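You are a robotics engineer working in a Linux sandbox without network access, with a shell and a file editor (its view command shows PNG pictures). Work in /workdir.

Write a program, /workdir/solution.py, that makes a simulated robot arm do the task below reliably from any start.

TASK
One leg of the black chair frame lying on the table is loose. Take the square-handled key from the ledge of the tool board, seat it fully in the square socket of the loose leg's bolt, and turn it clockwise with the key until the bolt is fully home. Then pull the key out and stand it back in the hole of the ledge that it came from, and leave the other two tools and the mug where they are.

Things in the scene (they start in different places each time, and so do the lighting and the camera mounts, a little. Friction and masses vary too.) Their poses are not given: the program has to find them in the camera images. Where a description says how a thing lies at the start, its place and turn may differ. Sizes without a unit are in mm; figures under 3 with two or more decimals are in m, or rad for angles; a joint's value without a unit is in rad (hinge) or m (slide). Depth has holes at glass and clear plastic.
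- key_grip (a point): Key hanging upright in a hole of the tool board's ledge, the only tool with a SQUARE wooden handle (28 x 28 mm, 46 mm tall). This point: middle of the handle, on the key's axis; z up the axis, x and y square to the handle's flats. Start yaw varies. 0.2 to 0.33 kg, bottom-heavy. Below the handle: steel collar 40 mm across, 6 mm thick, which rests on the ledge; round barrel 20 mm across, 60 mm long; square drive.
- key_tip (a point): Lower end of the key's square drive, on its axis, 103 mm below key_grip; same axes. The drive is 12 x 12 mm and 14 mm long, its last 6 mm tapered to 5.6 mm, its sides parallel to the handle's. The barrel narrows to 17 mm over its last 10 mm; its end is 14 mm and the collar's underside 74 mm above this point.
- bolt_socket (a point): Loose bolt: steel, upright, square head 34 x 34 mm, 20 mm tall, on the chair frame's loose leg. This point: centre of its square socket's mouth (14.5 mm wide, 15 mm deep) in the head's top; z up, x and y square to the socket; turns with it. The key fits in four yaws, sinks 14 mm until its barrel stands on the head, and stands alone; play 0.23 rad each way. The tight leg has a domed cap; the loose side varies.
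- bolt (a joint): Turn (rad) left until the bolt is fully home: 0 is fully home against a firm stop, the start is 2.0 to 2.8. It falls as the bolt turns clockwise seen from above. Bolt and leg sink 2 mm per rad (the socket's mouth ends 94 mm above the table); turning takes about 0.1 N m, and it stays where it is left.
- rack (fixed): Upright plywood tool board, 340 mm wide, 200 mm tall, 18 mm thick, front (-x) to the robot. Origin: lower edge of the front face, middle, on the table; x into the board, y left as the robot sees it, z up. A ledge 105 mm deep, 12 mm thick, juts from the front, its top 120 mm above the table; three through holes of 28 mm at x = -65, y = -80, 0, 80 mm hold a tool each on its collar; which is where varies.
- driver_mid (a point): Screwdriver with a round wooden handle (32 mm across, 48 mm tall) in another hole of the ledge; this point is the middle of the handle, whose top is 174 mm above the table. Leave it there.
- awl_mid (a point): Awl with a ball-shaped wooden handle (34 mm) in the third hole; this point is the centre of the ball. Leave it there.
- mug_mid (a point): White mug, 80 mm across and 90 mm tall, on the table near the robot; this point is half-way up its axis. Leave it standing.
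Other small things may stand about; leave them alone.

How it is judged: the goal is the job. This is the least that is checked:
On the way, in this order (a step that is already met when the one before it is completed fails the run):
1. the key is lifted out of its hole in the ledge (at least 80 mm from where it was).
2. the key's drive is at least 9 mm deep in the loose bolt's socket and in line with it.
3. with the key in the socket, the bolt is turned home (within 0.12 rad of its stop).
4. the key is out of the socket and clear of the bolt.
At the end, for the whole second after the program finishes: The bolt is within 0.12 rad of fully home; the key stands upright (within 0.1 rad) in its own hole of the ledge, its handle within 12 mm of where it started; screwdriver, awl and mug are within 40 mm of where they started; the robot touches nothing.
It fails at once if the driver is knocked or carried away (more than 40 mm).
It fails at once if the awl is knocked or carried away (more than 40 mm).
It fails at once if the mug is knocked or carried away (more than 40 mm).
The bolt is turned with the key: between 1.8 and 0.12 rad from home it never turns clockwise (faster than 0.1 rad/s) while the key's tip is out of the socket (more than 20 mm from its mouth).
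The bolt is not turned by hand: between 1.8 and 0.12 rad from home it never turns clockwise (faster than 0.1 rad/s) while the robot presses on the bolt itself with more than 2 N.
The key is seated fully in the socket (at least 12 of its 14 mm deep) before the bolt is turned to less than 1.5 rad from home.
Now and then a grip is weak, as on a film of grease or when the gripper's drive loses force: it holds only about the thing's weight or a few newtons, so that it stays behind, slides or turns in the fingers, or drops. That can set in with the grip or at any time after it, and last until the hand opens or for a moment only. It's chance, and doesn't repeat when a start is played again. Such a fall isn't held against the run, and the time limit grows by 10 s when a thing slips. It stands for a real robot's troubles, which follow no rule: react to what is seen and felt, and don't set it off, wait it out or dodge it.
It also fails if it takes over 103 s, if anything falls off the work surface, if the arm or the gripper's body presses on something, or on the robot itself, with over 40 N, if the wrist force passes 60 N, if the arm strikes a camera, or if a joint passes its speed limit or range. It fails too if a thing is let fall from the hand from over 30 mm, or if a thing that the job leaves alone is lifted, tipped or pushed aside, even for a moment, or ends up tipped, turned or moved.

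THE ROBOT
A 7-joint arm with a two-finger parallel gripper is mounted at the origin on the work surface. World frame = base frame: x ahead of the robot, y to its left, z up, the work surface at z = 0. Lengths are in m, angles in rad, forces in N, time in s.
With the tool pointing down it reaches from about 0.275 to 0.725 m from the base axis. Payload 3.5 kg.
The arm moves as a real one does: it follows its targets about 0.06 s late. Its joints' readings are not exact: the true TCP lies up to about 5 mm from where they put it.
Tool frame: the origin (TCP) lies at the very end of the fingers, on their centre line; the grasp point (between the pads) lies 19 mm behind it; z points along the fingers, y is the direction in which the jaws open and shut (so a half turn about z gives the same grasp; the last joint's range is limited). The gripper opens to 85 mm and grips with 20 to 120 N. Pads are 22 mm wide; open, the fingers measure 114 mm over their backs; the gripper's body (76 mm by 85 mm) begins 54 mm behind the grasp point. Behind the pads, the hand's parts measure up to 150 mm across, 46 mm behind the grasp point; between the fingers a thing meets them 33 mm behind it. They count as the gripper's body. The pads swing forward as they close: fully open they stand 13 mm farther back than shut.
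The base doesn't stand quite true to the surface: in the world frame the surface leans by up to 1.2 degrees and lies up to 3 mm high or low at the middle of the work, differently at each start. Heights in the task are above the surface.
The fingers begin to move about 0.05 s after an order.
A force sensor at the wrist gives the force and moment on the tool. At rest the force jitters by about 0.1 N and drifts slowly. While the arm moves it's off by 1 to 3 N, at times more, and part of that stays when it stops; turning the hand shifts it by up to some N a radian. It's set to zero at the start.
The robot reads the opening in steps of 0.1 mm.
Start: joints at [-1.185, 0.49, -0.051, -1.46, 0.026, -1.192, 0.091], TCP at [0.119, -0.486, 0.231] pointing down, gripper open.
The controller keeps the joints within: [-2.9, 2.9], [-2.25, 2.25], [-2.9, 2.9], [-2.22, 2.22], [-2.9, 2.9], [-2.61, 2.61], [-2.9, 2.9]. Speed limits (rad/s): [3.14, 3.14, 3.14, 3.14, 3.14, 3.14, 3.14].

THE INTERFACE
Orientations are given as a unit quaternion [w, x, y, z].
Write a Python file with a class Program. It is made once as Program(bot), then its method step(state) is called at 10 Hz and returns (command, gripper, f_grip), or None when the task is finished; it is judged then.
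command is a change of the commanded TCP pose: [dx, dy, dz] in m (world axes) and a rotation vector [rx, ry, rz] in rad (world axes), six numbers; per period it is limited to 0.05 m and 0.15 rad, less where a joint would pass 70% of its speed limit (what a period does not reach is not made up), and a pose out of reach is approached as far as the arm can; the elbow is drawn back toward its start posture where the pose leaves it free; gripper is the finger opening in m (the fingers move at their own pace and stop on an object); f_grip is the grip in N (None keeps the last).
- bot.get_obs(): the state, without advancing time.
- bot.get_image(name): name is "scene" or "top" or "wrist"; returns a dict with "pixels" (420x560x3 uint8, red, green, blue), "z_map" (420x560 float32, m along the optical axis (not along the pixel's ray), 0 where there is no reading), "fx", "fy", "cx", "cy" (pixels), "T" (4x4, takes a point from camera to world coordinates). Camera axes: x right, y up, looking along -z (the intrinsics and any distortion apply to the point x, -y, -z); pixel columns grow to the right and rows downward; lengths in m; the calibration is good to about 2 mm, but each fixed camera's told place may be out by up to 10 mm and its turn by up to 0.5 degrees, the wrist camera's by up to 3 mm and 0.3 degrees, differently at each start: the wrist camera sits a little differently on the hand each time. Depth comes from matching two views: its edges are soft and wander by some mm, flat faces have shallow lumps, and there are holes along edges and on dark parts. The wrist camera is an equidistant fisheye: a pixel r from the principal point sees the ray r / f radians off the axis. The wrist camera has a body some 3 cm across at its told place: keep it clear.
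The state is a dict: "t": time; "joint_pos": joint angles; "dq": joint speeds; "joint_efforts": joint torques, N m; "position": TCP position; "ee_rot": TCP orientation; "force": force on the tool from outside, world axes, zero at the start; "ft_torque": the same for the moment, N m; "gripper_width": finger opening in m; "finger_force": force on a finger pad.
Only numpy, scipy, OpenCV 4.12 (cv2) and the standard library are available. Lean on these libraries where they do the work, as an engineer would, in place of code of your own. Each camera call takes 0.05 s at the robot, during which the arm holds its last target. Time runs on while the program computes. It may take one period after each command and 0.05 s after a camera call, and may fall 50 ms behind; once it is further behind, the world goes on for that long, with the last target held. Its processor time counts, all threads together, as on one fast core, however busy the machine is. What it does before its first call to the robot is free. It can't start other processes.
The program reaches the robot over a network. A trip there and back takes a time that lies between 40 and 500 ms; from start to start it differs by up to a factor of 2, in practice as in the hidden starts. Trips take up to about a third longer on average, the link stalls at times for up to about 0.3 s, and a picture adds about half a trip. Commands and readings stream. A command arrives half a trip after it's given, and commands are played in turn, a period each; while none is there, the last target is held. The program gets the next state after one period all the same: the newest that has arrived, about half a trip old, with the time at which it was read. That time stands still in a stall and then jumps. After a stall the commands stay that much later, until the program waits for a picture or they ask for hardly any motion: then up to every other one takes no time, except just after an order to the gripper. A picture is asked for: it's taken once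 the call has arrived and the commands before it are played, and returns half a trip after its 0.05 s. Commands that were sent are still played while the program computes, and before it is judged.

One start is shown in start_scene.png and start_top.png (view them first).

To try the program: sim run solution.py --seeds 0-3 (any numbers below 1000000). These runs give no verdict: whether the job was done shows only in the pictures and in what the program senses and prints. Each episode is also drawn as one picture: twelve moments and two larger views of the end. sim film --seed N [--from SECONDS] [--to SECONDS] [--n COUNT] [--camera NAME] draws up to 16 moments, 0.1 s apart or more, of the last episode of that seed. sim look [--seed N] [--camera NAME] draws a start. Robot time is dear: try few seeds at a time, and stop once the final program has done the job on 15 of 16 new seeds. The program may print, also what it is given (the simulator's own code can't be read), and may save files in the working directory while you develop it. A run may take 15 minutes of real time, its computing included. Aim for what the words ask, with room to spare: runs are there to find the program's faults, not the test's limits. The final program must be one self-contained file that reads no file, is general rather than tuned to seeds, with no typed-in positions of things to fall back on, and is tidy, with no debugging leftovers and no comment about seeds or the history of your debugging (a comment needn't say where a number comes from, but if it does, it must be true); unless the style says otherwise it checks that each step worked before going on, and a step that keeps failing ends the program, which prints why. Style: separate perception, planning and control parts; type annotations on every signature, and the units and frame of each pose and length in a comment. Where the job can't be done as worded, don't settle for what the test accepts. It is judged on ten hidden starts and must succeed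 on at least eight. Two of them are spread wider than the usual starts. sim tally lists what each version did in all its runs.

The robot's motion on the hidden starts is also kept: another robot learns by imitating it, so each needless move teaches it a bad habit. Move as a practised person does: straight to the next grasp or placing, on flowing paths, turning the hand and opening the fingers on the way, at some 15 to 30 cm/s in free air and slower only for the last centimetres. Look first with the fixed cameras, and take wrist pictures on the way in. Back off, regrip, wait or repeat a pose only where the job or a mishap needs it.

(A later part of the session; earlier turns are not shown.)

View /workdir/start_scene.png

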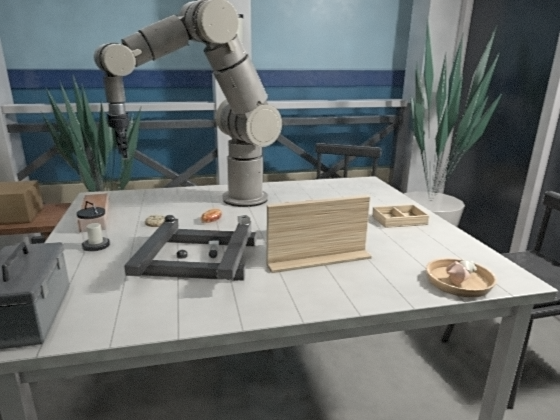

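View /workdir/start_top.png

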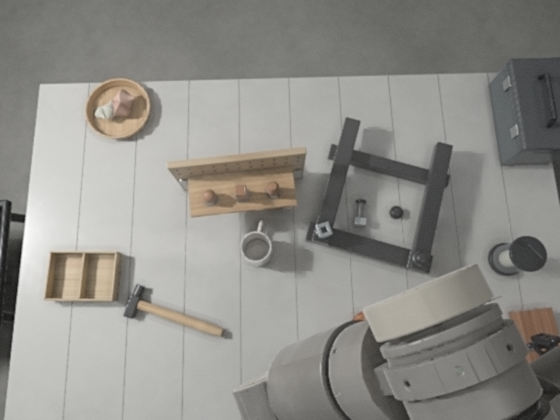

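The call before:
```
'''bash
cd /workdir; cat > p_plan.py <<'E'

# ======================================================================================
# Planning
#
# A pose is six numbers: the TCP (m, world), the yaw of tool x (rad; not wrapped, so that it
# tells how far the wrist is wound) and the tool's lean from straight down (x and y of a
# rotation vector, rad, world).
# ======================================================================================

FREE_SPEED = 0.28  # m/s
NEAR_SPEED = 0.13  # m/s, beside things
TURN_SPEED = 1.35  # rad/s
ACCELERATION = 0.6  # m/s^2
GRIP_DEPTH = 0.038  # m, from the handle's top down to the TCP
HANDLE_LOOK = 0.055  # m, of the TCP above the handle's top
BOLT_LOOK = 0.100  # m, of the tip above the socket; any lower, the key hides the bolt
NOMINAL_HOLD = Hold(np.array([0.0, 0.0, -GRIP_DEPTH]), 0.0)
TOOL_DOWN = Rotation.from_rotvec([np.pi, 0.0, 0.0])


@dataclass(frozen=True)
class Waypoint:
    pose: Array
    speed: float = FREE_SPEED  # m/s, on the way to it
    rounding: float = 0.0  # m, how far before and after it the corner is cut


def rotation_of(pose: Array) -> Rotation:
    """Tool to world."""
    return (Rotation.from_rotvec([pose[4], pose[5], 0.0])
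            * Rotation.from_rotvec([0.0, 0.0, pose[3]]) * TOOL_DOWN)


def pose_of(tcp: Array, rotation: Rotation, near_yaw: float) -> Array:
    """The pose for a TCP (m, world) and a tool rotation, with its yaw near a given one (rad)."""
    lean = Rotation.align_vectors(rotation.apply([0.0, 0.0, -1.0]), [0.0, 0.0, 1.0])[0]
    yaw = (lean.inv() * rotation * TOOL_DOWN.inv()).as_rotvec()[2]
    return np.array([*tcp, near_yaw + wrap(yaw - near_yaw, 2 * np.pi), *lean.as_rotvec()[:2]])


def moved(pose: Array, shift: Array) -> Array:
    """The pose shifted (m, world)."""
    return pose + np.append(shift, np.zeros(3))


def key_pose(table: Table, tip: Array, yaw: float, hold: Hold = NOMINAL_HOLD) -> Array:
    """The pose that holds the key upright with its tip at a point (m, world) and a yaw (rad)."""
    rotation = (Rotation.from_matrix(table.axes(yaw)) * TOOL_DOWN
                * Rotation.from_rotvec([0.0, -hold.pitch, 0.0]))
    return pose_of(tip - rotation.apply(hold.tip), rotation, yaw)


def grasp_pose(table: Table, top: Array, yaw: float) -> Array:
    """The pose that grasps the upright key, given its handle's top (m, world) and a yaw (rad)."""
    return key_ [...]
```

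```text
seed 0: ran (27.57 s, 0.27 s of it while the program computed)
  peaks (forces smoothed over 0.04 s; joint_speed as a share of its limit): {'wrist_N': 19.58, 'joint_speed': 0.36}
  printed:
       flat 0.9905482041587902 [-0.73 -0.83 -0.01]
       hold [ -0.94 -37.89  -0.05] 0.9085774797034946 2833
       rim 344 [-1.84 -1.33 -0.83] 11.763141483068466 8.425329774618149
    felt True [ -0.08   0.2  -17.  ] [-0.07 -1.16  1.47 -1.65 -1.85 -0.32]
    turned 3.4396946546034584 [  2.38   0.66 -18.73]
       hold [ -0.77 -37.94  -0.25] 0.905848787446505 2804
    felt True
       flat 1.0 [-0.37 -0.68 -0.01]
    end [1.47 1.24 0.19]
seed 1: ran (25.65 s, 0.24 s of it while the program computed)
  peaks (forces smoothed over 0.04 s; joint_speed as a share of its limit): {'wrist_N': 31.01, 'joint_speed': 0.36}
  printed:
       flat 0.9848771266540642 [-0.67 -0.81  0.01]
       hold [ -1.63 -37.79  -0.25] 0.9027484143763214 2838
       rim 253 [-0.45  0.1   0.69] 8.461114384233952 5.67584352940321
    felt True [ -0.36  -0.09 -17.  ] [ 0.5  -0.59  2.72 -0.   -1.47 -0.84]
    turned 3.4467224183155367 [ -0.67   1.9  -18.18]
       hold [ -1.83 -37.84   0.07] 0.8974902792506186 2829
    felt True
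       flat 0.9867674858223062 [-0.94 -0.55  0.02]
    end [0.22 1.82 0.24]
2 run
4.10 [549.1 306.0 239.3] 0.50 e [-13.9 -34.1   3.4] -0.07 F [-0.2 -1.3  0.3] Tz 0.02 w 54.0 ff 0 q7 0.30 follow 
4.18 [551.8 313.7 239.4] 0.51 e [-10.9 -25.0   3.0] -0.05 F [-0.5 -2.5  0.3] Tz 0.02 w 54.0 ff 0 q7 0.29 follow 
4.29 [553.2 317.6 239.4] 0.52 e [ -6.8 -13.1   2.7] -0.03 F [-1.2 -0.3  0.4] Tz 0.02 w 54.0 ff 0 q7 0.28 follow 
4.40 [553.4 318.3 239.4] 0.52 e [-3.9 -5.1  2.6] -0.01 F [-1.6 -0.3  0.2] Tz 0.01 w 54.0 ff 0 q7 0.27 follow 
4.82 [552.3 316.7 239.9] 0.52 e [-0.0  0.3  3.7] 0.00 F [-0.3  0.8 -0.3] Tz 0.01 w 54.0 ff 0 q7 0.25 follow 
4.92 [551.2 317.1 231.2] 0.52 e [ 1.1 -0.3 12.2] 0.00 F [0.0 0.6 0.1] Tz 0.01 w 54.0 ff 0 q7 0.25 follow 
5.00 [549.4 317.7 216.9] 0.52 e [ 3.0 -0.0 25.3] -0.00 F [-0.1  0.2  0.5] Tz 0.02 w 54.0 ff 0 q7 0.25 follow 
5.12 [547.3 318.4 197.9] 0.52 e [ 5.3 -0.8 34.5] -0.00 F [-1.6  0.1 -0.0] Tz 0.02 w 54.0 ff 0 q7 0.25 follow 
5.22 [546.2 318.8 179.9] 0.52 e [ 3.9 -0.6 38.6] -0.00 F [ 0.9 -0.7  0.4] Tz 0.02 w 54.0 ff 0 q7 0.25 follow 
5.33 [546.0 319.0 165.6] 0.52 e [ 1.7 -0.0 32.5] -0.00 F [-0.4  0.6 -1.3] Tz 0.02 w 54.0 ff 0 q7 0.25 follow 
5.42 [545.9 319.2 153.4] 0.52 e [-0.1  0.0 25.7] -0.00 F [-0.7  0.9 -1.1] Tz 0.01 w 54.0 ff 0 q7 0.25 follow 
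5.53 [545.9 319.3 145.0] 0.52 e [-0.6  0.0 19.3] -0.00 F [-0.3  0.1  0.7] Tz 0.01 w 54.0 ff 0 q7 0.24 follow 
5.62 [545.9 319.3 141.6] 0.52 e [-0.3  0.3 10.9] -0.00 F [-0.5  0.9 -0.2] Tz 0.01 w 54.0 ff 0 q7 0.24 follow 
5.72 [545.9 319.3 141.1] 0.52 e [-0.6  0.3  2.9] -0.00 F [ 0.8 -0.2  0.1] Tz 0.01 w 54.0 ff 0 q7 0.24 follow 
5.83 [545.9 319.3 141.1] 0.52 e [-0.7  0.4 -0.4] -0.00 F [ 0.2  0.6 -0.1] Tz 0.02 w 54.0 ff 0 q7 0.24 close/wait 
5.91 [545.9 319.3 141.1] 0.52 e [-1.3  0.0 -1.0] 0.00 F [-0.2  0.4 -0.3] Tz 0.01 w 54.0 ff 0 q7 0.23 close/wait 
6.02 [545.9 319.3 141.1] 0.52 e [-0.7  0.5 -0.1] 0.00 F [-0.0  0.9  0.1] Tz 0.02 w 42.0 ff 0 q7 0.23 close/wait 
6.12 [545.9 319.3 141.1] 0.52 e [-0.1  0.5  0.3] -0.00 F [-3.4  1.3 23.3] Tz 0.03 w 27.4 ff 54 q7 0.23 close/wait 
6.22 [545.9 319.3 145.1] 0.52 e [ 0.1  0.8 -3.6] -0.00 F [-0.2  0.3  1.8] Tz 0.02 w 27.4 ff 60 q7 0.22 follow lift
6.31 [545.9 319.2 153.9] 0.52 e [  0.1   0.9 -12.4] -0.00 F [-1.2 -0.1  5.2] Tz 0.00 w 27.4 ff 60 q7 0.22 follow 
6.42 [546.0 319.0 168.3] 0.52 e [ -1.4   0.8 -25.5] 0.00 F [-0.7  0.6 -3.7] Tz 0.01 w 27.4 ff 59 q7 0.22 follow 
6.53 [546.0 318.8 187.0] 0.52 e [ -1.9   0.5 -36.4] 0.00 F [-0.9 -0.5 -3.8] Tz 0.01 w 27.4 ff 59 q7 0.21 follow 
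6.62 [546.0 318.6 206.7] 0.52 e [ -0.9   0.4 -40.0] -0.00 F [-0.6  0.9 -2.3] Tz 0.01 w 27.4 ff 59 q7 0.21 follow 
6.72 [545.7 318.1 226.7] 0.52 e [  0.3  -0.3 -42.2] -0.00 F [ 1.2 -0.7 -1.3] Tz 0.01 w 27.4 ff 59 q7 0.21 follow 
6.83 [543.3 316.4 246.9] 0.52 e [  2.4   2.3 -40.5] -0.00 F [ 1.0  0.2 -2.1] Tz 0.01 w 27.4 ff 59 q7 0.20 follow 
6.92 [538.2 312.8 264.4] 0.52 e [  7.1   5.9 -39.6] -0.00 F [-1.4  0.9 -1.0] Tz 0.01 w 27.4 ff 59 q7 0.20 follow 
7.01 [532.3 308.8 276.4] 0.52 e [ 11.0   8.8 -33.4] 0.00 F [-0.3  0.5 -1.3] Tz 0.01 w 27.4 ff 59 q7 0.20 follow 
7.12 [526.9 303.5 284.9] 0.52 e [ 11.8  11.2 -22.1] 0.00 F [-0.4  1.5 -0.7] Tz 0.01 w 27.4 ff 59 q7 0.19 follow 
7.22 [521.3 291.7 292.4] 0.52 e [ 11.8  19.0 -14.8] 0.01 F [ 0.2  1.6 -1.7] Tz 0.01 w 27.4 ff 59 q7 0.19 follow 
7.32 [516.6 271.9 297.3] 0.51 e [ 11.4  32.9 -11.8] 0.02 F [ 0.8  1.3 -1.5] Tz 0.01 w 27.4 ff 59 q7 0.19 follow 
7.40 [513.5 246.3 299.2] 0.49 e [ 7.9 50.8 -9.0] 0.03 F [-0.8  2.4 -1.3] Tz 0.02 w 27.4 ff 59 q7 0.18 follow 
7.51 [511.3 218.9 299.2] 0.47 e [ 4.4 58.8 -2.6] 0.04 F [-0.7  1.9 -2.3] Tz 0.02 w 27.4 ff 59 q7 0.15 follow 
7.62 [509.4 191.3 298.8] 0.46 e [ 3.0 58.7  1.1] 0.04 F [-0.5  0.9 -2.9] Tz 0.00 w 27.4 ff 59 q7 0.12 follow 
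7.72 [507.5 163.6 298.4] 0.44 e [ 2.7 58.2  1.9] 0.04 F [-0.5  1.5 -2.7] Tz 0.01 w 27.4 ff 59 q7 0.09 follow 
7.83 [505.6 136.0 298.0] 0.42 e [ 2.5 55.6  1.7] 0.04 F [ 0.4  1.9 -3.1] Tz 0.02 w 27.4 ff 59 q7 0.05 follow 
7.92 [503.7 108.4 297.6] 0.41 e [ 2.5 55.6  1.8] 0.04 F [-0.7  3.1 -0.3] Tz 0.01 w 27.4 ff 59 q7 0.01 follow 
8.03 [501.8  80.7 297.2] 0.39 e [ 2.5 55.7  1.9] 0.03 F [-0.4  1.0 -3.9] Tz 0.01 w 27.4 ff 59 q7 -0.03 follow 
8.12 [499.8  53.1 296.8] 0.37 e [ 2.5 55.8  1.9] 0.03 F [-1.5  0.9 -1.5] Tz 0.01 w 27.4 ff 59 q7 -0.07 follow 
8.22 [497.9  25.5 296.4] 0.35 e [ 2.5 55.9  2.0] 0.03 F [-0.9  1.6 -1.2] Tz 0.02 w 27.4 ff 59 q7 -0.11 follow 
8.31 [496.0  -2.2 296.0] 0.34 e [ 2.9 60.6  2.1] 0.04 F [-0.1  0.0 -2.5] Tz 0.01 w 27.4 ff 59 q7 -0.15 follow 
8.43 [494.1 -29.8 295.6] 0.32 e [ 2.5 56.1  2.0] 0.04 F [-0.5  0.1 -1.3] Tz 0.01 w 27.4 ff 59 q7 -0.20 follow 
8.53 [492.2 -57.4 295.2] 0.30 e [ 2.5 56.2  2.1] 0.04 F [-0.5  2.6 -3.4] Tz 0.01 w 27.4 ff 59 q7 -0.24 follow 
8.61 [490.3 -85.1 294.9] 0.29 e [ 2.7 60.8  3.0] 0.04 F [ 0.1 -0.9 -3.7] Tz 0.00 w 27.4 ff 59 q7 -0.28 follow 
8.72 [ 488.4 -112.7  294.5] 0.27 e [ 1.6 56.3  2.4] 0.03 F [ 1.2  1.0 -1.3] Tz 0.01 w 27.4 ff 59 q7 -0.33 follow 
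8.82 [ 486.4 -140.3  294.1] 0.25 e [ 2.2 56.5  2.5] 0.04 F [-0.2  1.5 -4.7] Tz 0.01 w 27.4 ff 59 q7 -0.37 follow 
8.93 [ 484.5 -168.0  293.7] 0.23 e [ 2.2 56.6  2.5] 0.03 F [-1.6  0.5 -1.3] Tz 0.02 w 27.4 ff 59 q7 -0.41 follow 
9.02 [ 482.6 -195.6  293.3] 0.22 e [ 2.4 59.0  2.5] 0.04 F [-0.3  0.7 -1.3] Tz 0.02 w 27.4 ff 59 q7 -0.45 follow 
9.10 [ 480.7 -223.2  292.9] 0.20 e [ 2.8 63.6  2.5] 0.04 F [-1.0  0.3 -2.1] Tz 0.01 w 27.4 ff 59 q7 -0.48 follow 
9.22 [ 478.8 -250.9  292.5] 0.18 e [ 1.8 56.2  2.4] 0.03 F [-1.0  0.6 -4.0] Tz 0.01 w 27.4 ff 59 q7 -0.52 follow 
9.32 [ 476.9 -278.5  292.1] 0.17 e [ 1.8 56.7  2.3] 0.03 F [ 0.8  1.4 -2.4] Tz 0.01 w 27.4 ff 59 q7 -0.55 follow 
9.43 [ 475.0 -306.1  291.7] 0.15 e [ 2.0 57.0  2.2] 0.03 F [ 0.2  1.8 -0.1] Tz 0.02 w 27.4 ff 59 q7 -0.58 follow 
9.53 [ 473.1 -333.5  291.3] 0.13 e [ 2.1 56.8  2.1] 0.03 F [-0.3  1.7 -3.0] Tz 0.01 w 27.4 ff 59 q7 -0.61 follow 
9.62 [ 471.3 -358.7  290.9] 0.12 e [ 1.9 54.6  1.8] 0.03 F [ 3.0 -0.8 -1.3] Tz 0.01 w 27.4 ff 59 q7 -0.63 follow 
9.71 [ 470.0 -378.6  290.7] 0.10 e [ 2.3 54.4  2.0] 0.03 F [ 0.2  1.8 -2.5] Tz 0.01 w 27.4 ff 59 q7 -0.65 follow 
9.82 [ 469.0 -391.9  290.5] 0.10 e [ 0.9 39.0  1.4] 0.02 F [ 0.3  0.5 -3.2] Tz 0.01 w 27.4 ff 59 q7 -0.66 follow 
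9.93 [ 468.5 -399.9  290.4] 0.09 e [-0.2 23.9  0.7] 0.01 F [-0.0  1.1 -3.0] Tz 0.01 w 27.4 ff 59 q7 -0.67 follow 
10.03 [ 468.1 -405.6  290.3] 0.09 e [-0.9 15.6  0.1] 0.01 F [-0.1  2.0 -3.6] Tz 0.01 w 27.4 ff 59 q7 -0.68 follow 
10.12 [ 468.0 -406.7  290.3] 0.09 e [-1.1  9.0  0.1] 0.00 F [ 0.6  0.7 -2.9] Tz 0.01 w 27.4 ff 59 q7 -0.68 follow 
10.57 [ 467.7 -405.6  287.3] 0.09 e [0.1 0.1 3.0] -0.00 F [-0.4 -0.3  0.4] Tz 0.01 w 27.4 ff 59 q7 -0.68 follow 
10.68 [ 466.8 -406.5  278.6] 0.09 e [ 0.9  0.8 11.6] -0.01 F [-0.4 -0.0  0.9] Tz 0.02 w 27.4 ff 59 q7 -0.68 follow 
10.78 [ 465.4 -407.9  263.9] 0.10 e [ 3.0  0.8 23.0] -0.01 F [-1.0 -1.2  2.1] Tz 0.01 w 27.4 ff 59 q7 -0.68 follow 
10.88 [ 463.3 -409.9  243.4] 0.11 e [ 4.4  2.3 32.5] -0.01 F [-0.6 -0.8  0.9] Tz 0.01 w 27.4 ff 59 q7 -0.69 follow 
10.97 [ 461.7 -411.4  221.3] 0.11 e [ 4.2  2.2 38.5] -0.01 F [-0.1 -0.8  1.4] Tz 0.00 w 27.4 ff 59 q7 -0.70 follow 
11.07 [ 461.1 -411.8  204.9] 0.11 e [ 2.6  0.7 35.4] -0.01 F [ 0.6 -0.5 -0.6] Tz 0.01 w 27.4 ff 59 q7 -0.71 follow 
11.17 [ 461.0 -411.7  194.5] 0.11 e [ 0.3 -0.1 23.3] -0.00 F [-2.3  0.4 -1.5] Tz 0.01 w 27.4 ff 59 q7 -0.72 follow 
11.27 [ 461.0 -411.6  189.9] 0.11 e [-0.9 -0.2 11.4] -0.00 F [-0.9 -0.5 -0.1] Tz 0.01 w 27.4 ff 59 q7 -0.73 follow 
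11.37 [ 461.0 -411.6  189.9] 0.11 e [-0.8 -0.4  2.1] -0.00 F [-0.6 -0.8 -0.9] Tz 0.02 w 27.4 ff 59 q7 -0.73 creep_down creep
11.47 [ 461.0 -411.6  188.3] 0.11 e [-0.4 -0.6  0.8] -0.00 F [-0.3 -0.5 -0.8] Tz 0.01 w 27.4 ff 59 q7 -0.73 creep_down 
11.56 [ 461.0 -411.6  186.7] 0.11 e [-0.3 -0.8  2.7] -0.00 F [-0.6 -0.3  0.7] Tz 0.01 w 27.4 ff 59 q7 -0.73 creep_down 
11.68 [ 461.0 -411.6  185.1] 0.11 e [-0.0 -0.8  2.6] -0.00 F [-0.4 -0.9  0.4] Tz 0.02 w 27.4 ff 59 q7 -0.73 creep_down 
11.76 [ 460.9 -411.6  183.5] 0.11 e [-0.1 -0.5  2.9] -0.00 F [-0.2 -0.4  0.3] Tz 0.02 w 27.4 ff 59 q7 -0.72 creep_down 
11.86 [ 460.9 -411.5  181.9] 0.11 e [-0.1 -0.7  3.5] -0.00 F [-0.5 -0.6  0.5] Tz 0.00 w 27.4 ff 59 q7 -0.72 creep_down 
11.97 [ 460.9 -411.5  180.9] 0.11 e [-0.1 -0.9  3.0] -0.00 F [ 0.1 -0.7 -0.1] Tz 0.01 w 27.4 ff 59 q7 -0.72 creep_down 
12.07 [ 460.9 -411.5  179.4] 0.11 e [-0.1 -0.9  3.0] -0.00 F [ 0.0 -0.1  0.0] Tz 0.01 w 27.4 ff 59 q7 -0.72 creep_down 
12.18 [ 460.9 -411.5  177.9] 0.11 e [-0.2 -0.8  3.0] -0.00 F [-0.2 -0.4 -0.0] Tz 0.01 w 27.4 ff 59 q7 -0.72 creep_down 
12.27 [ 460.9 -411.5  176.4] 0.11 e [-0.1 -0.9  3.1] -0.00 F [-0.5 -0.2  0.1] Tz 0.01 w 27.4 ff 59 q7 -0.72 creep_down 
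12.37 [ 460.9 -411.5  175.0] 0.11 e [-0.3 -0.8  2.7] -0.00 F [-0.3  0.1 -0.1] Tz 0.02 w 27.4 ff 59 q7 -0.72 creep_down 
12.47 [ 460.9 -411.4  173.4] 0.11 e [-0.2 -0.8  2.6] -0.00 F [-0.7  0.0  0.5] Tz 0.01 w 27.4 ff 59 q7 -0.72 creep_down 
12.57 [ 460.9 -411.4  171.8] 0.11 e [-0.3 -0.8  2.8] -0.00 F [-0.2  0.1  0.3] Tz 0.01 w 27.4 ff 59 q7 -0.72 creep_down 
12.68 [ 460.9 -411.4  170.2] 0.11 e [-0.2 -0.8  2.9] -0.00 F [-0.4 -0.4  0.0] Tz 0.01 w 27.4 ff 59 q7 -0.72 creep_down 
12.76 [ 460.9 -411.4  169.9] 0.11 e [-0.3 -0.7  1.7] -0.00 F [-0.5 -0.2  0.5] Tz 0.01 w 27.4 ff 59 q7 -0.72 creep_down 
12.85 [ 460.9 -411.4  169.9] 0.11 e [-0.1 -1.2  1.5] -0.00 F [-1.3  1.9 13.3] Tz 0.02 w 27.4 ff 61 q7 -0.72 creep_down 
12.96 [ 460.9 -411.4  170.1] 0.07 e [-0.0 -1.3  1.2] 0.04 F [-1.3  2.5 17.5] Tz 0.01 w 27.4 ff 61 q7 -0.72  turn
13.07 [ 460.9 -411.5  170.3] -0.01 e [ 0.1 -1.4  1.0] 0.11 F [-0.8  2.0 17.8] Tz 0.04 w 27.4 ff 62 q7 -0.71  
13.17 [ 460.9 -411.6  170.3] -0.13 e [-0.1 -1.6  1.0] 0.20 F [ 0.4  0.7 17.0] Tz 0.03 w 27.4 ff 61 q7 -0.67  
13.28 [ 460.9 -411.7  170.3] -0.25 e [-0.0 -1.5  1.0] 0.23 F [-0.8  4.2 15.8] Tz 0.06 w 27.4 ff 61 q7 -0.59  
13.38 [ 460.8 -411.8  170.2] -0.37 e [-0.2 -1.1  1.1] 0.23 F [-1.1  5.9 19.1] Tz 0.08 w 27.4 ff 62 q7 -0.48  
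13.47 [ 460.7 -411.8  170.2] -0.49 e [-0.1 -0.9  1.0] 0.23 F [-2.1  6.2 20.9] Tz 0.11 w 27.4 ff 62 q7 -0.37  
13.57 [ 460.6 -411.7  170.3] -0.61 e [ 0.0 -0.9  0.7] 0.24 F [-1.3  6.3 18.9] Tz 0.11 w 27.4 ff 62 q7 -0.27  
13.68 [ 460.5 -411.7  170.3] -0.73 e [ 0.2 -0.9  0.5] 0.23 F [ 0.2  5.6 18.0] Tz 0.12 w 27.4 ff 61 q7 -0.15  
13.78 [ 460.4 -411.6  170.3] -0.85 e [ 0.3 -0.8  0.3] 0.23 F [ 0.2  4.4 16.6] Tz 0.11 w 27.4 ff 61 q7 -0.04  
13.88 [ 460.4 -411.7  170.3] -0.97 e [ 0.4 -0.7  0.1] 0.23 F [ 0.1  4.7 14.0] Tz 0.11 w 27.4 ff 61 q7 0.07  
13.97 [ 460.3 -411.6  170.2] -1.09 e [ 0.5 -0.7  0.0] 0.24 F [ 0.4  4.2 14.3] Tz 0.11 w 27.4 ff 61 q7 0.18  
14.07 [ 460.2 -411.6  170.1] -1.21 e [ 0.7 -0.6 -0.1] 0.24 F [ 2.3  5.1 12.8] Tz 0.11 w 27.4 ff 61 q7 0.29  
14.18 [ 460.1 -411.6  170.0] -1.33 e [ 0.8 -0.6 -0.2] 0.23 F [ 2.3  4.4 11.4] Tz 0.10 w 27.4 ff 61 q7 0.41  
14.24 [ 460.0 -411.5  169.9] -1.45 e [ 0.9 -0.7 -0.2] 0.27 F [2.8 3.3 9.9] Tz 0.10 w 27.4 ff 60 q7 0.49  
14.38 [ 459.9 -411.5  169.7] -1.57 e [ 1.1 -0.6 -0.3] 0.23 F [4.1 1.8 9.6] Tz 0.11 w 27.4 ff 60 q7 0.64  
14.46 [ 459.9 -411.4  169.6] -1.69 e [ 1.2 -0.7 -0.3] 0.25 F [4.3 2.4 8.3] Tz 0.11 w 27.4 ff 60 q7 0.74  
14.57 [ 459.8 -411.4  169.4] -1.79 e [ 1.3 -0.7 -0.4] 0.22 F [5.0 1.6 8.3] Tz 0.10 w 27.4 ff 60 q7 0.86  
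14.68 [ 459.8 -411.3  169.3] -1.87 e [ 1.4 -0.8 -0.5] 0.18 F [5.3 2.0 7.7] Tz 0.10 w 27.4 ff 60 q7 0.98  
14.78 [ 459.9 -411.3  169.2] -1.94 e [ 1.4 -0.9 -0.6] 0.15 F [5.9 1.4 9.0] Tz 0.10 w 27.4 ff 60 q7 1.07  
14.88 [ 459.9 -411.2  169.1] -1.99 e [ 1.4 -0.9 -0.7] 0.11 F [5.7 0.4 6.3] Tz 0.09 w 27.4 ff 60 q7 1.15  
14.97 [ 460.0 -411.2  169.1] -2.03 e [ 1.3 -1.0 -0.8] 0.09 F [5.5 1.2 6.8] Tz 0.08 w 27.4 ff 60 q7 1.22  
15.07 [ 460.1 -411.1  169.0] -2.08 e [ 1.3 -1.0 -0.8] 0.10 F [5.7 0.6 6.3] Tz 0.08 w 27.4 ff 60 q7 1.26  
15.18 [ 460.1 -411.1  168.9] -2.13 e [ 1.4 -1.0 -0.8] 0.10 F [4.4 0.1 7.4] Tz 0.09 w 27.4 ff 60 q7 1.32  
15.28 [ 460.2 -411.1  168.8] -2.18 e [ 1.5 -1.0 -0.8] 0.10 F [ 4.2 -0.4  7.3] Tz 0.09 w 27.4 ff 60 q7 1.37  
15.38 [ 460.2 -411.0  168.7] -2.23 e [ 1.6 -1.1 -0.9] 0.10 F [ 4.3 -0.7  8.7] Tz 0.08 w 27.4 ff 60 q7 1.42  
15.47 [ 460.2 -411.0  168.7] -2.28 e [ 1.6 -1.1 -0.9] 0.10 F [ 4.6 -0.7  9.8] Tz 0.09 w 27.4 ff 60 q7 1.47  
15.56 [ 460.2 -411.0  168.7] -2.33 e [ 1.5 -1.1 -1.0] 0.11 F [ 5.1 -2.2  8.2] Tz 0.09 w 27.4 ff 60 q7 1.51  
15.67 [ 460.3 -411.0  168.6] -2.38 e [ 1.5 -1.2 -1.0] 0.11 F [ 6.1 -1.4  8.0] Tz 0.16 w 27.4 ff 60 q7 1.56  
15.77 [ 460.4 -411.0  168.6] -2.43 e [ 1.5 -1.2 -0.9] 0.11 F [ 5.5 -1.6  8.4] Tz 0.23 w 27.4 ff 60 q7 1.61  
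15.88 [ 460.4 -411.0  168.5] -2.48 e [ 1.4 -1.2 -0.9] 0.10 F [ 5.2 -1.6  8.6] Tz 0.29 w 27.4 ff 60 q7 1.67  
15.97 [ 460.5 -411.0  168.5] -2.53 e [ 1.4 -1.3 -0.8] 0.10 F [ 4.8 -1.2  8.9] Tz 0.33 w 27.4 ff 60 q7 1.72  
16.07 [ 460.5 -410.9  168.4] -2.58 e [ 1.4 -1.4 -0.8] 0.10 F [ 5.1 -1.9  9.7] Tz 0.33 w 27.4 ff 60 q7 1.77  
16.18 [ 460.6 -410.9  168.4] -2.63 e [ 1.3 -1.4 -0.8] 0.10 F [ 4.4 -1.9  9.7] Tz 0.28 w 27.4 ff 60 q7 1.82  
16.27 [ 460.6 -410.9  168.4] -2.68 e [ 1.3 -1.5 -0.7] 0.11 F [ 4.8 -2.6  9.7] Tz 0.26 w 27.4 ff 60 q7 1.87  
16.38 [ 460.7 -410.9  168.3] -2.73 e [ 1.3 -1.5 -0.7] 0.10 F [ 4.0 -2.9  9.7] Tz 0.28 w 27.4 ff 60 q7 1.92  
16.40 [ 460.8 -410.9  168.3] -2.78 e [ 1.2 -1.5 -0.7] 0.14 F [ 3.6 -2.7 10.1] Tz 0.26 w 27.4 ff 60 q7 1.93  
16.56 [ 460.8 -410.9  168.4] -2.80 e [ 1.2 -1.6 -0.7] 0.08 F [ 4.1 -2.5  9.7] Tz 0.17 w 27.4 ff 60 q7 2.01  
16.68 [ 460.8 -410.9  168.3] -2.85 e [ 1.2 -1.6 -0.7] 0.08 F [ 4.0 -1.7 10.5] Tz 0.12 w 27.4 ff 60 q7 2.06  
16.77 [ 460.9 -410.9  168.3] -2.90 e [ 1.2 -1.7 -0.7] 0.11 F [ 4.0 -2.0 10.4] Tz 0.09 w 27.4 ff 60 q7 2.09  
16.85 [ 460.9 -410.9  168.3] -2.95 e [ 1.1 -1.7 -0.7] 0.12 F [ 4.5 -3.1  9.7] Tz 0.06 w 27.4 ff 60 q7 2.12  
16.94 [ 461.0 -410.9  168.3] -2.99 e [ 1.0 -1.7 -0.7] 0.11 F [ 4.5 -3.3  9.1] Tz 0.00 w 27.4 ff 60 q7 2.17  
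17.07 [ 461.1 -410.9  168.3] -3.03 e [ 1.0 -1.8 -0.7] 0.09 F [ 4.6 -3.1 10.8] Tz -0.05 w 27.4 ff 60 q7 2.24  
17.17 [ 461.1 -410.9  168.3] -3.08 e [ 0.9 -1.8 -0.7] 0.11 F [ 4.1 -2.6 10.6] Tz -0.08 w 27.4 ff 60 q7 2.27  
17.27 [ 461.2 -410.9  168.3] -3.13 e [ 0.9 -1.8 -0.7] 0.11 F [ 4.2 -3.4  9.7] Tz -0.08 w 27.4 ff 60 q7 2.32  
17.36 [ 461.3 -410.9  168.2] -3.18 e [ 0.8 -1.9 -0.7] 0.12 F [ 3.5 -3.5  9.7] Tz -0.06 w 27.4 ff 60 q7 2.36  
17.48 [ 461.3 -410.9  168.2] -3.23 e [ 0.7 -1.9 -0.7] 0.10 F [ 4.2 -2.6  9.6] Tz -0.04 w 27.4 ff 60 q7 2.42  
17.57 [ 461.4 -410.9  168.2] -3.28 e [ 0.7 -1.9 -0.6] 0.10 F [ 3.0 -2.4  9.9] Tz -0.02 w 27.4 ff 61 q7 2.47  
17.67 [ 461.4 -410.9  168.2] -3.33 e [ 0.7 -2.0 -0.6] 0.11 F [ 2.5 -2.6 10.1] Tz 0.00 w 27.4 ff 60 q7 2.51  
17.77 [ 461.4 -410.9  168.2] -3.31 e [ 0.6 -1.9 -0.6] 0.04 F [ 2.5 -2.5 10.4] Tz 0.01 w 27.4 ff 61 q7 2.56 follow back
17.86 [ 461.4 -410.9  168.2] -3.27 e [ 0.6 -1.8 -0.6] -0.04 F [ 2.7 -1.7 10.9] Tz 0.02 w 27.4 ff 61 q7 2.61 follow 
17.96 [ 461.4 -411.0  168.2] -3.20 e [ 0.5 -1.7 -0.7] -0.11 F [ 2.7 -1.5 12.1] Tz -0.01 w 27.4 ff 61 q7 2.62 follow 
18.07 [ 461.4 -411.0  168.2] -3.14 e [ 0.6 -1.7 -0.7] -0.13 F [ 3.0 -1.8 11.4] Tz -0.03 w 27.4 ff 61 q7 2.59 follow 
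18.17 [ 461.4 -411.1  168.9] -3.11 e [ 0.7 -1.8 -1.4] -0.12 F [ 3.2 -3.0  9.8] Tz -0.03 w 27.4 ff 61 q7 2.54 follow 
18.27 [ 461.4 -411.1  172.5] -3.10 e [ 0.7 -1.7 -4.9] -0.07 F [ 3.2 -3.2  9.4] Tz -0.13 w 27.4 ff 60 q7 2.49 follow 
18.38 [ 461.4 -411.2  178.0] -3.09 e [  0.6  -1.6 -10.4] -0.03 F [ 4.3 -3.8  5.4] Tz -0.13 w 27.4 ff 60 q7 2.45 follow 
18.38 [ 461.5 -411.3  184.5] -3.09 e [  0.6  -1.5 -16.8] -0.03 F [ 4.3 -3.8  5.4] Tz -0.13 w 27.4 ff 60 q7 2.45 follow 
18.57 [ 461.5 -411.4  194.2] -3.09 e [  0.1  -1.1 -20.5] -0.00 F [ 6.4 -7.0 -2.3] Tz -0.05 w 27.4 ff 60 q7 2.44 follow 
18.66 [ 461.6 -411.5  209.2] -3.09 e [ -1.1   0.5 -30.3] -0.00 F [ 2.1 -0.8 -0.1] Tz 0.00 w 27.4 ff 60 q7 2.44 follow 
18.77 [ 461.8 -411.0  229.8] -3.09 e [ -2.1   0.5 -41.4] -0.01 F [ 1.8 -1.0  0.2] Tz 0.01 w 27.4 ff 60 q7 2.44 follow 
18.88 [ 462.2 -406.6  253.3] -3.07 e [ -2.0  -4.6 -50.1] -0.03 F [ 1.5  0.6 -0.8] Tz 0.00 w 27.4 ff 60 q7 2.45 follow 
18.98 [ 463.1 -396.4  272.5] -3.01 e [ -2.9 -14.6 -50.0] -0.08 F [ 0.8 -1.1 -1.6] Tz 0.01 w 27.4 ff 60 q7 2.45 follow 
19.07 [ 464.5 -380.1  285.2] -2.93 e [ -4.0 -29.0 -41.6] -0.15 F [-0.8 -2.1 -0.8] Tz 0.01 w 27.4 ff 60 q7 2.45 follow 
19.16 [ 466.2 -358.0  291.7] -2.81 e [ -4.9 -45.4 -27.4] -0.23 F [-0.3 -2.4  1.7] Tz 0.01 w 27.4 ff 60 q7 2.42 follow 
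19.27 [ 468.2 -332.9  293.3] -2.68 e [ -5.1 -57.1 -11.2] -0.28 F [-0.8 -2.1  0.2] Tz 0.00 w 27.4 ff 60 q7 2.37 follow 
19.38 [ 470.2 -307.3  293.7] -2.55 e [ -5.6 -60.1  -2.1] -0.30 F [ 0.2 -2.0 -1.0] Tz 0.01 w 27.4 ff 60 q7 2.29 follow 
19.48 [ 472.2 -281.6  294.0] -2.42 e [ -5.5 -60.6   0.5] -0.30 F [ 0.4 -1.8 -0.4] Tz 0.01 w 27.4 ff 60 q7 2.21 follow 
19.57 [ 474.2 -255.9  294.3] -2.29 e [ -5.8 -62.0   0.7] -0.31 F [ 2.1 -1.5 -0.4] Tz 0.00 w 27.4 ff 60 q7 2.13 follow 
19.66 [ 476.2 -230.3  294.6] -2.15 e [ -6.0 -64.0   0.7] -0.32 F [1.0 0.8 0.1] Tz 0.01 w 27.4 ff 60 q7 2.05 follow 
19.77 [ 478.2 -204.6  294.9] -2.02 e [ -5.6 -59.8   1.0] -0.30 F [ 1.9 -0.3  0.2] Tz -0.00 w 27.4 ff 60 q7 1.95 follow 
19.86 [ 480.3 -179.0  295.2] -1.89 e [ -5.9 -64.2   1.1] -0.32 F [ 0.4 -1.9 -1.5] Tz 0.00 w 27.4 ff 60 q7 1.88 follow 
19.98 [ 482.3 -153.3  295.4] -1.76 e [ -5.4 -60.0   1.2] -0.30 F [ 1.6 -1.7 -0.1] Tz 0.01 w 27.4 ff 60 q7 1.79 follow 
20.06 [ 484.3 -127.7  295.7] -1.62 e [ -5.7 -64.3   1.3] -0.32 F [ 1.5 -0.4 -2.2] Tz -0.00 w 27.4 ff 60 q7 1.72 follow 
20.16 [ 486.3 -102.0  296.0] -1.49 e [ -5.6 -64.4   1.4] -0.32 F [ 1.1 -2.5  0.9] Tz -0.00 w 27.4 ff 60 q7 1.64 follow 
20.27 [488.3 -76.3 296.3] -1.36 e [ -5.4 -62.3   1.5] -0.31 F [ 1.4 -2.0  0.9] Tz 0.01 w 27.4 ff 60 q7 1.56 follow 
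20.37 [490.3 -50.7 296.6] -1.23 e [ -5.3 -62.3   1.6] -0.31 F [ 0.8 -1.0  0.9] Tz 0.00 w 27.4 ff 60 q7 1.48 follow 
20.46 [492.3 -25.0 296.9] -1.09 e [ -5.4 -64.5   1.6] -0.33 F [0.0 0.5 0.1] Tz -0.00 w 27.4 ff 60 q7 1.41 follow 
20.57 [494.3   0.6 297.1] -0.96 e [ -4.9 -60.3   1.7] -0.30 F [ 1.3 -0.2  0.3] Tz 0.01 w 27.4 ff 60 q7 1.33 follow 
20.67 [496.3  26.3 297.4] -0.83 e [ -5.0 -62.5   1.7] -0.31 F [ 1.5 -0.0 -1.4] Tz 0.00 w 27.4 ff 60 q7 1.26 follow 
20.77 [498.3  51.9 297.7] -0.70 e [ -4.8 -62.5   1.7] -0.31 F [-1.2  0.2 -1.1] Tz 0.01 w 27.4 ff 60 q7 1.18 follow 
20.85 [500.3  77.6 298.0] -0.56 e [ -4.7 -66.7   1.7] -0.34 F [ 0.9 -0.5  1.9] Tz 0.00 w 27.4 ff 60 q7 1.12 follow 
20.97 [502.3 103.2 298.3] -0.43 e [ -5.2 -62.7   1.5] -0.31 F [ 1.2 -1.7 -1.7] Tz 0.02 w 27.4 ff 60 q7 1.03 follow 
21.07 [504.3 128.9 298.6] -0.30 e [ -5.0 -60.6   2.2] -0.30 F [ 2.0 -0.8  0.0] Tz 0.00 w 27.4 ff 60 q7 0.95 follow 
21.14 [506.3 154.6 298.8] -0.17 e [ -5.5 -69.2   2.2] -0.35 F [0.2 1.9 0.7] Tz -0.00 w 27.4 ff 60 q7 0.90 follow 
21.27 [508.3 180.2 299.1] -0.04 e [ -4.7 -60.7   2.2] -0.30 F [0.6 1.1 1.0] Tz 0.01 w 27.4 ff 60 q7 0.80 follow 
21.36 [510.4 205.9 299.4] 0.10 e [ -5.0 -65.0   2.1] -0.32 F [-0.5  0.3  1.9] Tz 0.00 w 27.4 ff 60 q7 0.74 follow 
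21.48 [512.4 231.6 299.6] 0.23 e [ -4.6 -60.9   2.2] -0.30 F [-0.4 -0.9  1.0] Tz 0.01 w 27.4 ff 60 q7 0.65 follow 
21.57 [515.2 257.3 298.4] 0.36 e [ -5.2 -61.0   3.6] -0.30 F [-1.5  2.0 -0.1] Tz 0.00 w 27.4 ff 60 q7 0.57 follow 
21.68 [520.1 281.1 292.6] 0.47 e [ -7.9 -59.2   9.6] -0.28 F [-1.2  0.3  0.7] Tz 0.01 w 27.4 ff 60 q7 0.49 follow 
21.76 [527.1 298.8 281.6] 0.54 e [-12.6 -55.5  20.3] -0.24 F [0.2 1.0 1.9] Tz 0.01 w 27.4 ff 60 q7 0.42 follow 
21.88 [534.9 309.6 267.8] 0.57 e [-15.5 -36.8  29.9] -0.13 F [-0.1 -0.9  1.9] Tz 0.02 w 27.4 ff 60 q7 0.34 follow 
21.97 [541.3 314.9 256.1] 0.58 e [-16.1 -22.9  32.7] -0.06 F [-1.6  1.3  1.6] Tz 0.02 w 27.4 ff 60 q7 0.29 follow 
22.07 [545.2 317.5 248.9] 0.58 e [-13.2 -13.1  25.8] -0.02 F [-0.3 -0.8  1.5] Tz 0.01 w 27.4 ff 60 q7 0.26 follow 
22.15 [546.7 318.5 246.0] 0.58 e [-9.3 -7.2 16.5] -0.00 F [-0.5  0.3 -1.8] Tz 0.01 w 27.4 ff 60 q7 0.26 follow 
22.15 [546.9 318.7 245.6] 0.58 e [-9.5 -7.4 16.9] -0.00 F [-0.5  0.3 -1.8] Tz 0.01 w 27.4 ff 60 q7 0.26 follow 
22.73 [547.0 317.9 244.1] 0.58 e [ 0.1 -0.5  2.2] -0.00 F [ 0.3 -0.2 -0.1] Tz 0.01 w 27.4 ff 60 q7 0.24 follow stow
22.83 [546.9 318.3 236.0] 0.58 e [ 0.1 -0.1  9.8] 0.00 F [1.1 0.6 0.6] Tz 0.01 w 27.4 ff 60 q7 0.24 follow 
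22.93 [546.8 318.8 222.5] 0.58 e [ 0.3  0.2 19.4] -0.00 F [-0.8  1.6  0.9] Tz 0.01 w 27.4 ff 60 q7 0.23 follow 
23.02 [546.8 319.1 208.4] 0.58 e [ 1.1 -0.3 27.2] -0.00 F [-0.9  1.0  0.1] Tz 0.01 w 27.4 ff 60 q7 0.23 follow 
23.12 [546.8 319.2 196.0] 0.58 e [ 0.9  0.3 27.5] -0.00 F [0.2 1.0 1.9] Tz 0.01 w 27.4 ff 60 q7 0.22 follow 
23.23 [546.8 319.4 183.7] 0.58 e [-0.2  0.1 23.0] 0.00 F [-0.3  0.8 -0.2] Tz 0.01 w 27.4 ff 60 q7 0.22 follow 
23.33 [546.8 319.5 171.4] 0.58 e [-0.3 -0.1 22.5] 0.00 F [0.2 0.6 0.1] Tz 0.01 w 27.4 ff 60 q7 0.22 follow 
23.42 [546.7 319.6 159.0] 0.58 e [-0.0  0.2 25.0] 0.00 F [0.4 0.8 0.4] Tz 0.02 w 27.4 ff 60 q7 0.21 follow 
23.52 [546.7 319.7 149.4] 0.58 e [-0.2  0.2 21.1] 0.00 F [ 0.7  1.3 -1.2] Tz 0.01 w 27.4 ff 60 q7 0.21 follow 
23.62 [546.7 319.8 145.2] 0.58 e [-0.3  0.2 14.0] 0.00 F [ 1.0  0.4 -0.2] Tz 0.01 w 27.4 ff 60 q7 0.21 follow 
23.73 [546.7 319.8 145.2] 0.58 e [-0.8 -0.0  2.6] 0.00 F [ 0.3  0.3 -0.1] Tz 0.02 w 27.4 ff 60 q7 0.20 creep_down 
23.81 [546.7 319.8 143.6] 0.58 e [-1.2 -0.1 -0.4] 0.00 F [ 0.8  0.4 -1.0] Tz 0.01 w 27.4 ff 60 q7 0.20 creep_down 
23.93 [546.7 319.8 142.0] 0.58 e [-1.6 -0.3  0.6] 0.00 F [ 0.6  0.1 -0.6] Tz 0.02 w 27.4 ff 60 q7 0.20 creep_down 
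24.03 [546.7 319.8 140.4] 0.58 e [-0.4  0.3  2.5] 0.00 F [ 0.2  0.4 -0.0] Tz 0.01 w 27.4 ff 60 q7 0.19 creep_down 
24.06 [546.7 319.8 140.2] 0.58 e [-0.3  0.3  2.3] 0.00 F [ 0.3  0.5 -0.5] Tz 0.01 w 27.4 ff 60 q7 0.19 creep_down 
24.06 [546.7 319.8 140.2] 0.58 e [-0.3  0.3  2.3] 0.00 F [ 0.3  0.5 -0.5] Tz 0.01 w 27.4 ff 60 q7 0.19 creep_down 
24.33 [546.7 319.8 140.2] 0.58 e [0.6 0.4 1.2] -0.00 F [-3.6 -0.0 20.2] Tz 0.01 w 27.4 ff 63 q7 0.19 creep_down 
24.43 [546.7 319.8 140.2] 0.58 e [0.6 0.4 1.2] 0.00 F [-2.8 -0.5 19.3] Tz -0.01 w 27.4 ff 63 q7 0.18 release/wait 
24.50 [546.7 319.8 140.2] 0.58 e [0.6 0.4 1.2] 0.00 F [-2.5 -0.8 19.2] Tz -0.01 w 27.4 ff 63 q7 0.18 release/wait 
24.62 [546.7 319.8 140.2] 0.58 e [0.6 0.4 1.2] -0.00 F [-3.8 -0.8 20.7] Tz -0.00 w 27.4 ff 63 q7 0.18 release/wait 
24.71 [546.7 319.8 140.2] 0.58 e [0.6 0.4 1.2] -0.00 F [-4.4 -1.2 21.0] Tz -0.01 w 27.4 ff 63 q7 0.18 release/wait 
24.82 [546.7 319.8 140.2] 0.58 e [-0.6  0.2 -1.5] 0.00 F [0.0 0.3 1.2] Tz 0.02 w 41.8 ff 0 q7 0.17 release/wait 
24.93 [546.7 319.8 143.5] 0.58 e [-0.4  0.4 -4.8] 0.00 F [0.3 0.5 2.0] Tz 0.01 w 53.8 ff 0 q7 0.17 follow 
25.02 [546.7 319.7 150.8] 0.58 e [ -0.1   0.5 -11.9] 0.00 F [0.3 0.2 2.2] Tz 0.02 w 54.0 ff 0 q7 0.16 follow 
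25.13 [546.7 319.6 163.0] 0.58 e [ -0.1   0.7 -24.2] 0.00 F [0.4 0.2 2.0] Tz 0.01 w 54.0 ff 0 q7 0.16 follow 
25.23 [546.8 319.4 179.2] 0.58 e [ -0.4   0.8 -40.2] 0.00 F [ 0.8 -0.5  1.7] Tz 0.01 w 54.0 ff 0 q7 0.16 follow 
25.32 [546.8 319.2 195.3] 0.58 e [ -1.0   0.5 -54.1] 0.00 F [0.0 0.2 1.9] Tz 0.02 w 54.0 ff 0 q7 0.16 follow 
25.40 [546.8 319.1 207.5] 0.58 e [ -1.5   0.3 -62.0] 0.00 F [-0.1  0.5  1.1] Tz 0.02 w 54.0 ff 0 q7 0.15 follow 
25.52 [546.8 319.0 214.9] 0.58 e [ -0.9   0.2 -52.9] 0.00 F [ 1.2 -0.7  0.4] Tz 0.01 w 54.0 ff 0 q7 0.15 follow 
25.62 [546.8 319.0 217.8] 0.58 e [  0.1  -0.9 -39.7] -0.00 F [ 0.7 -0.8  1.8] Tz 0.02 w 54.0 ff 0 q7 0.15 follow 
25.73 [546.8 319.0 218.2] 0.58 e [  0.5  -0.4 -20.8] -0.00 F [-1.9  1.1  3.2] Tz 0.01 w 54.0 ff 0 q7 0.14 follow
```

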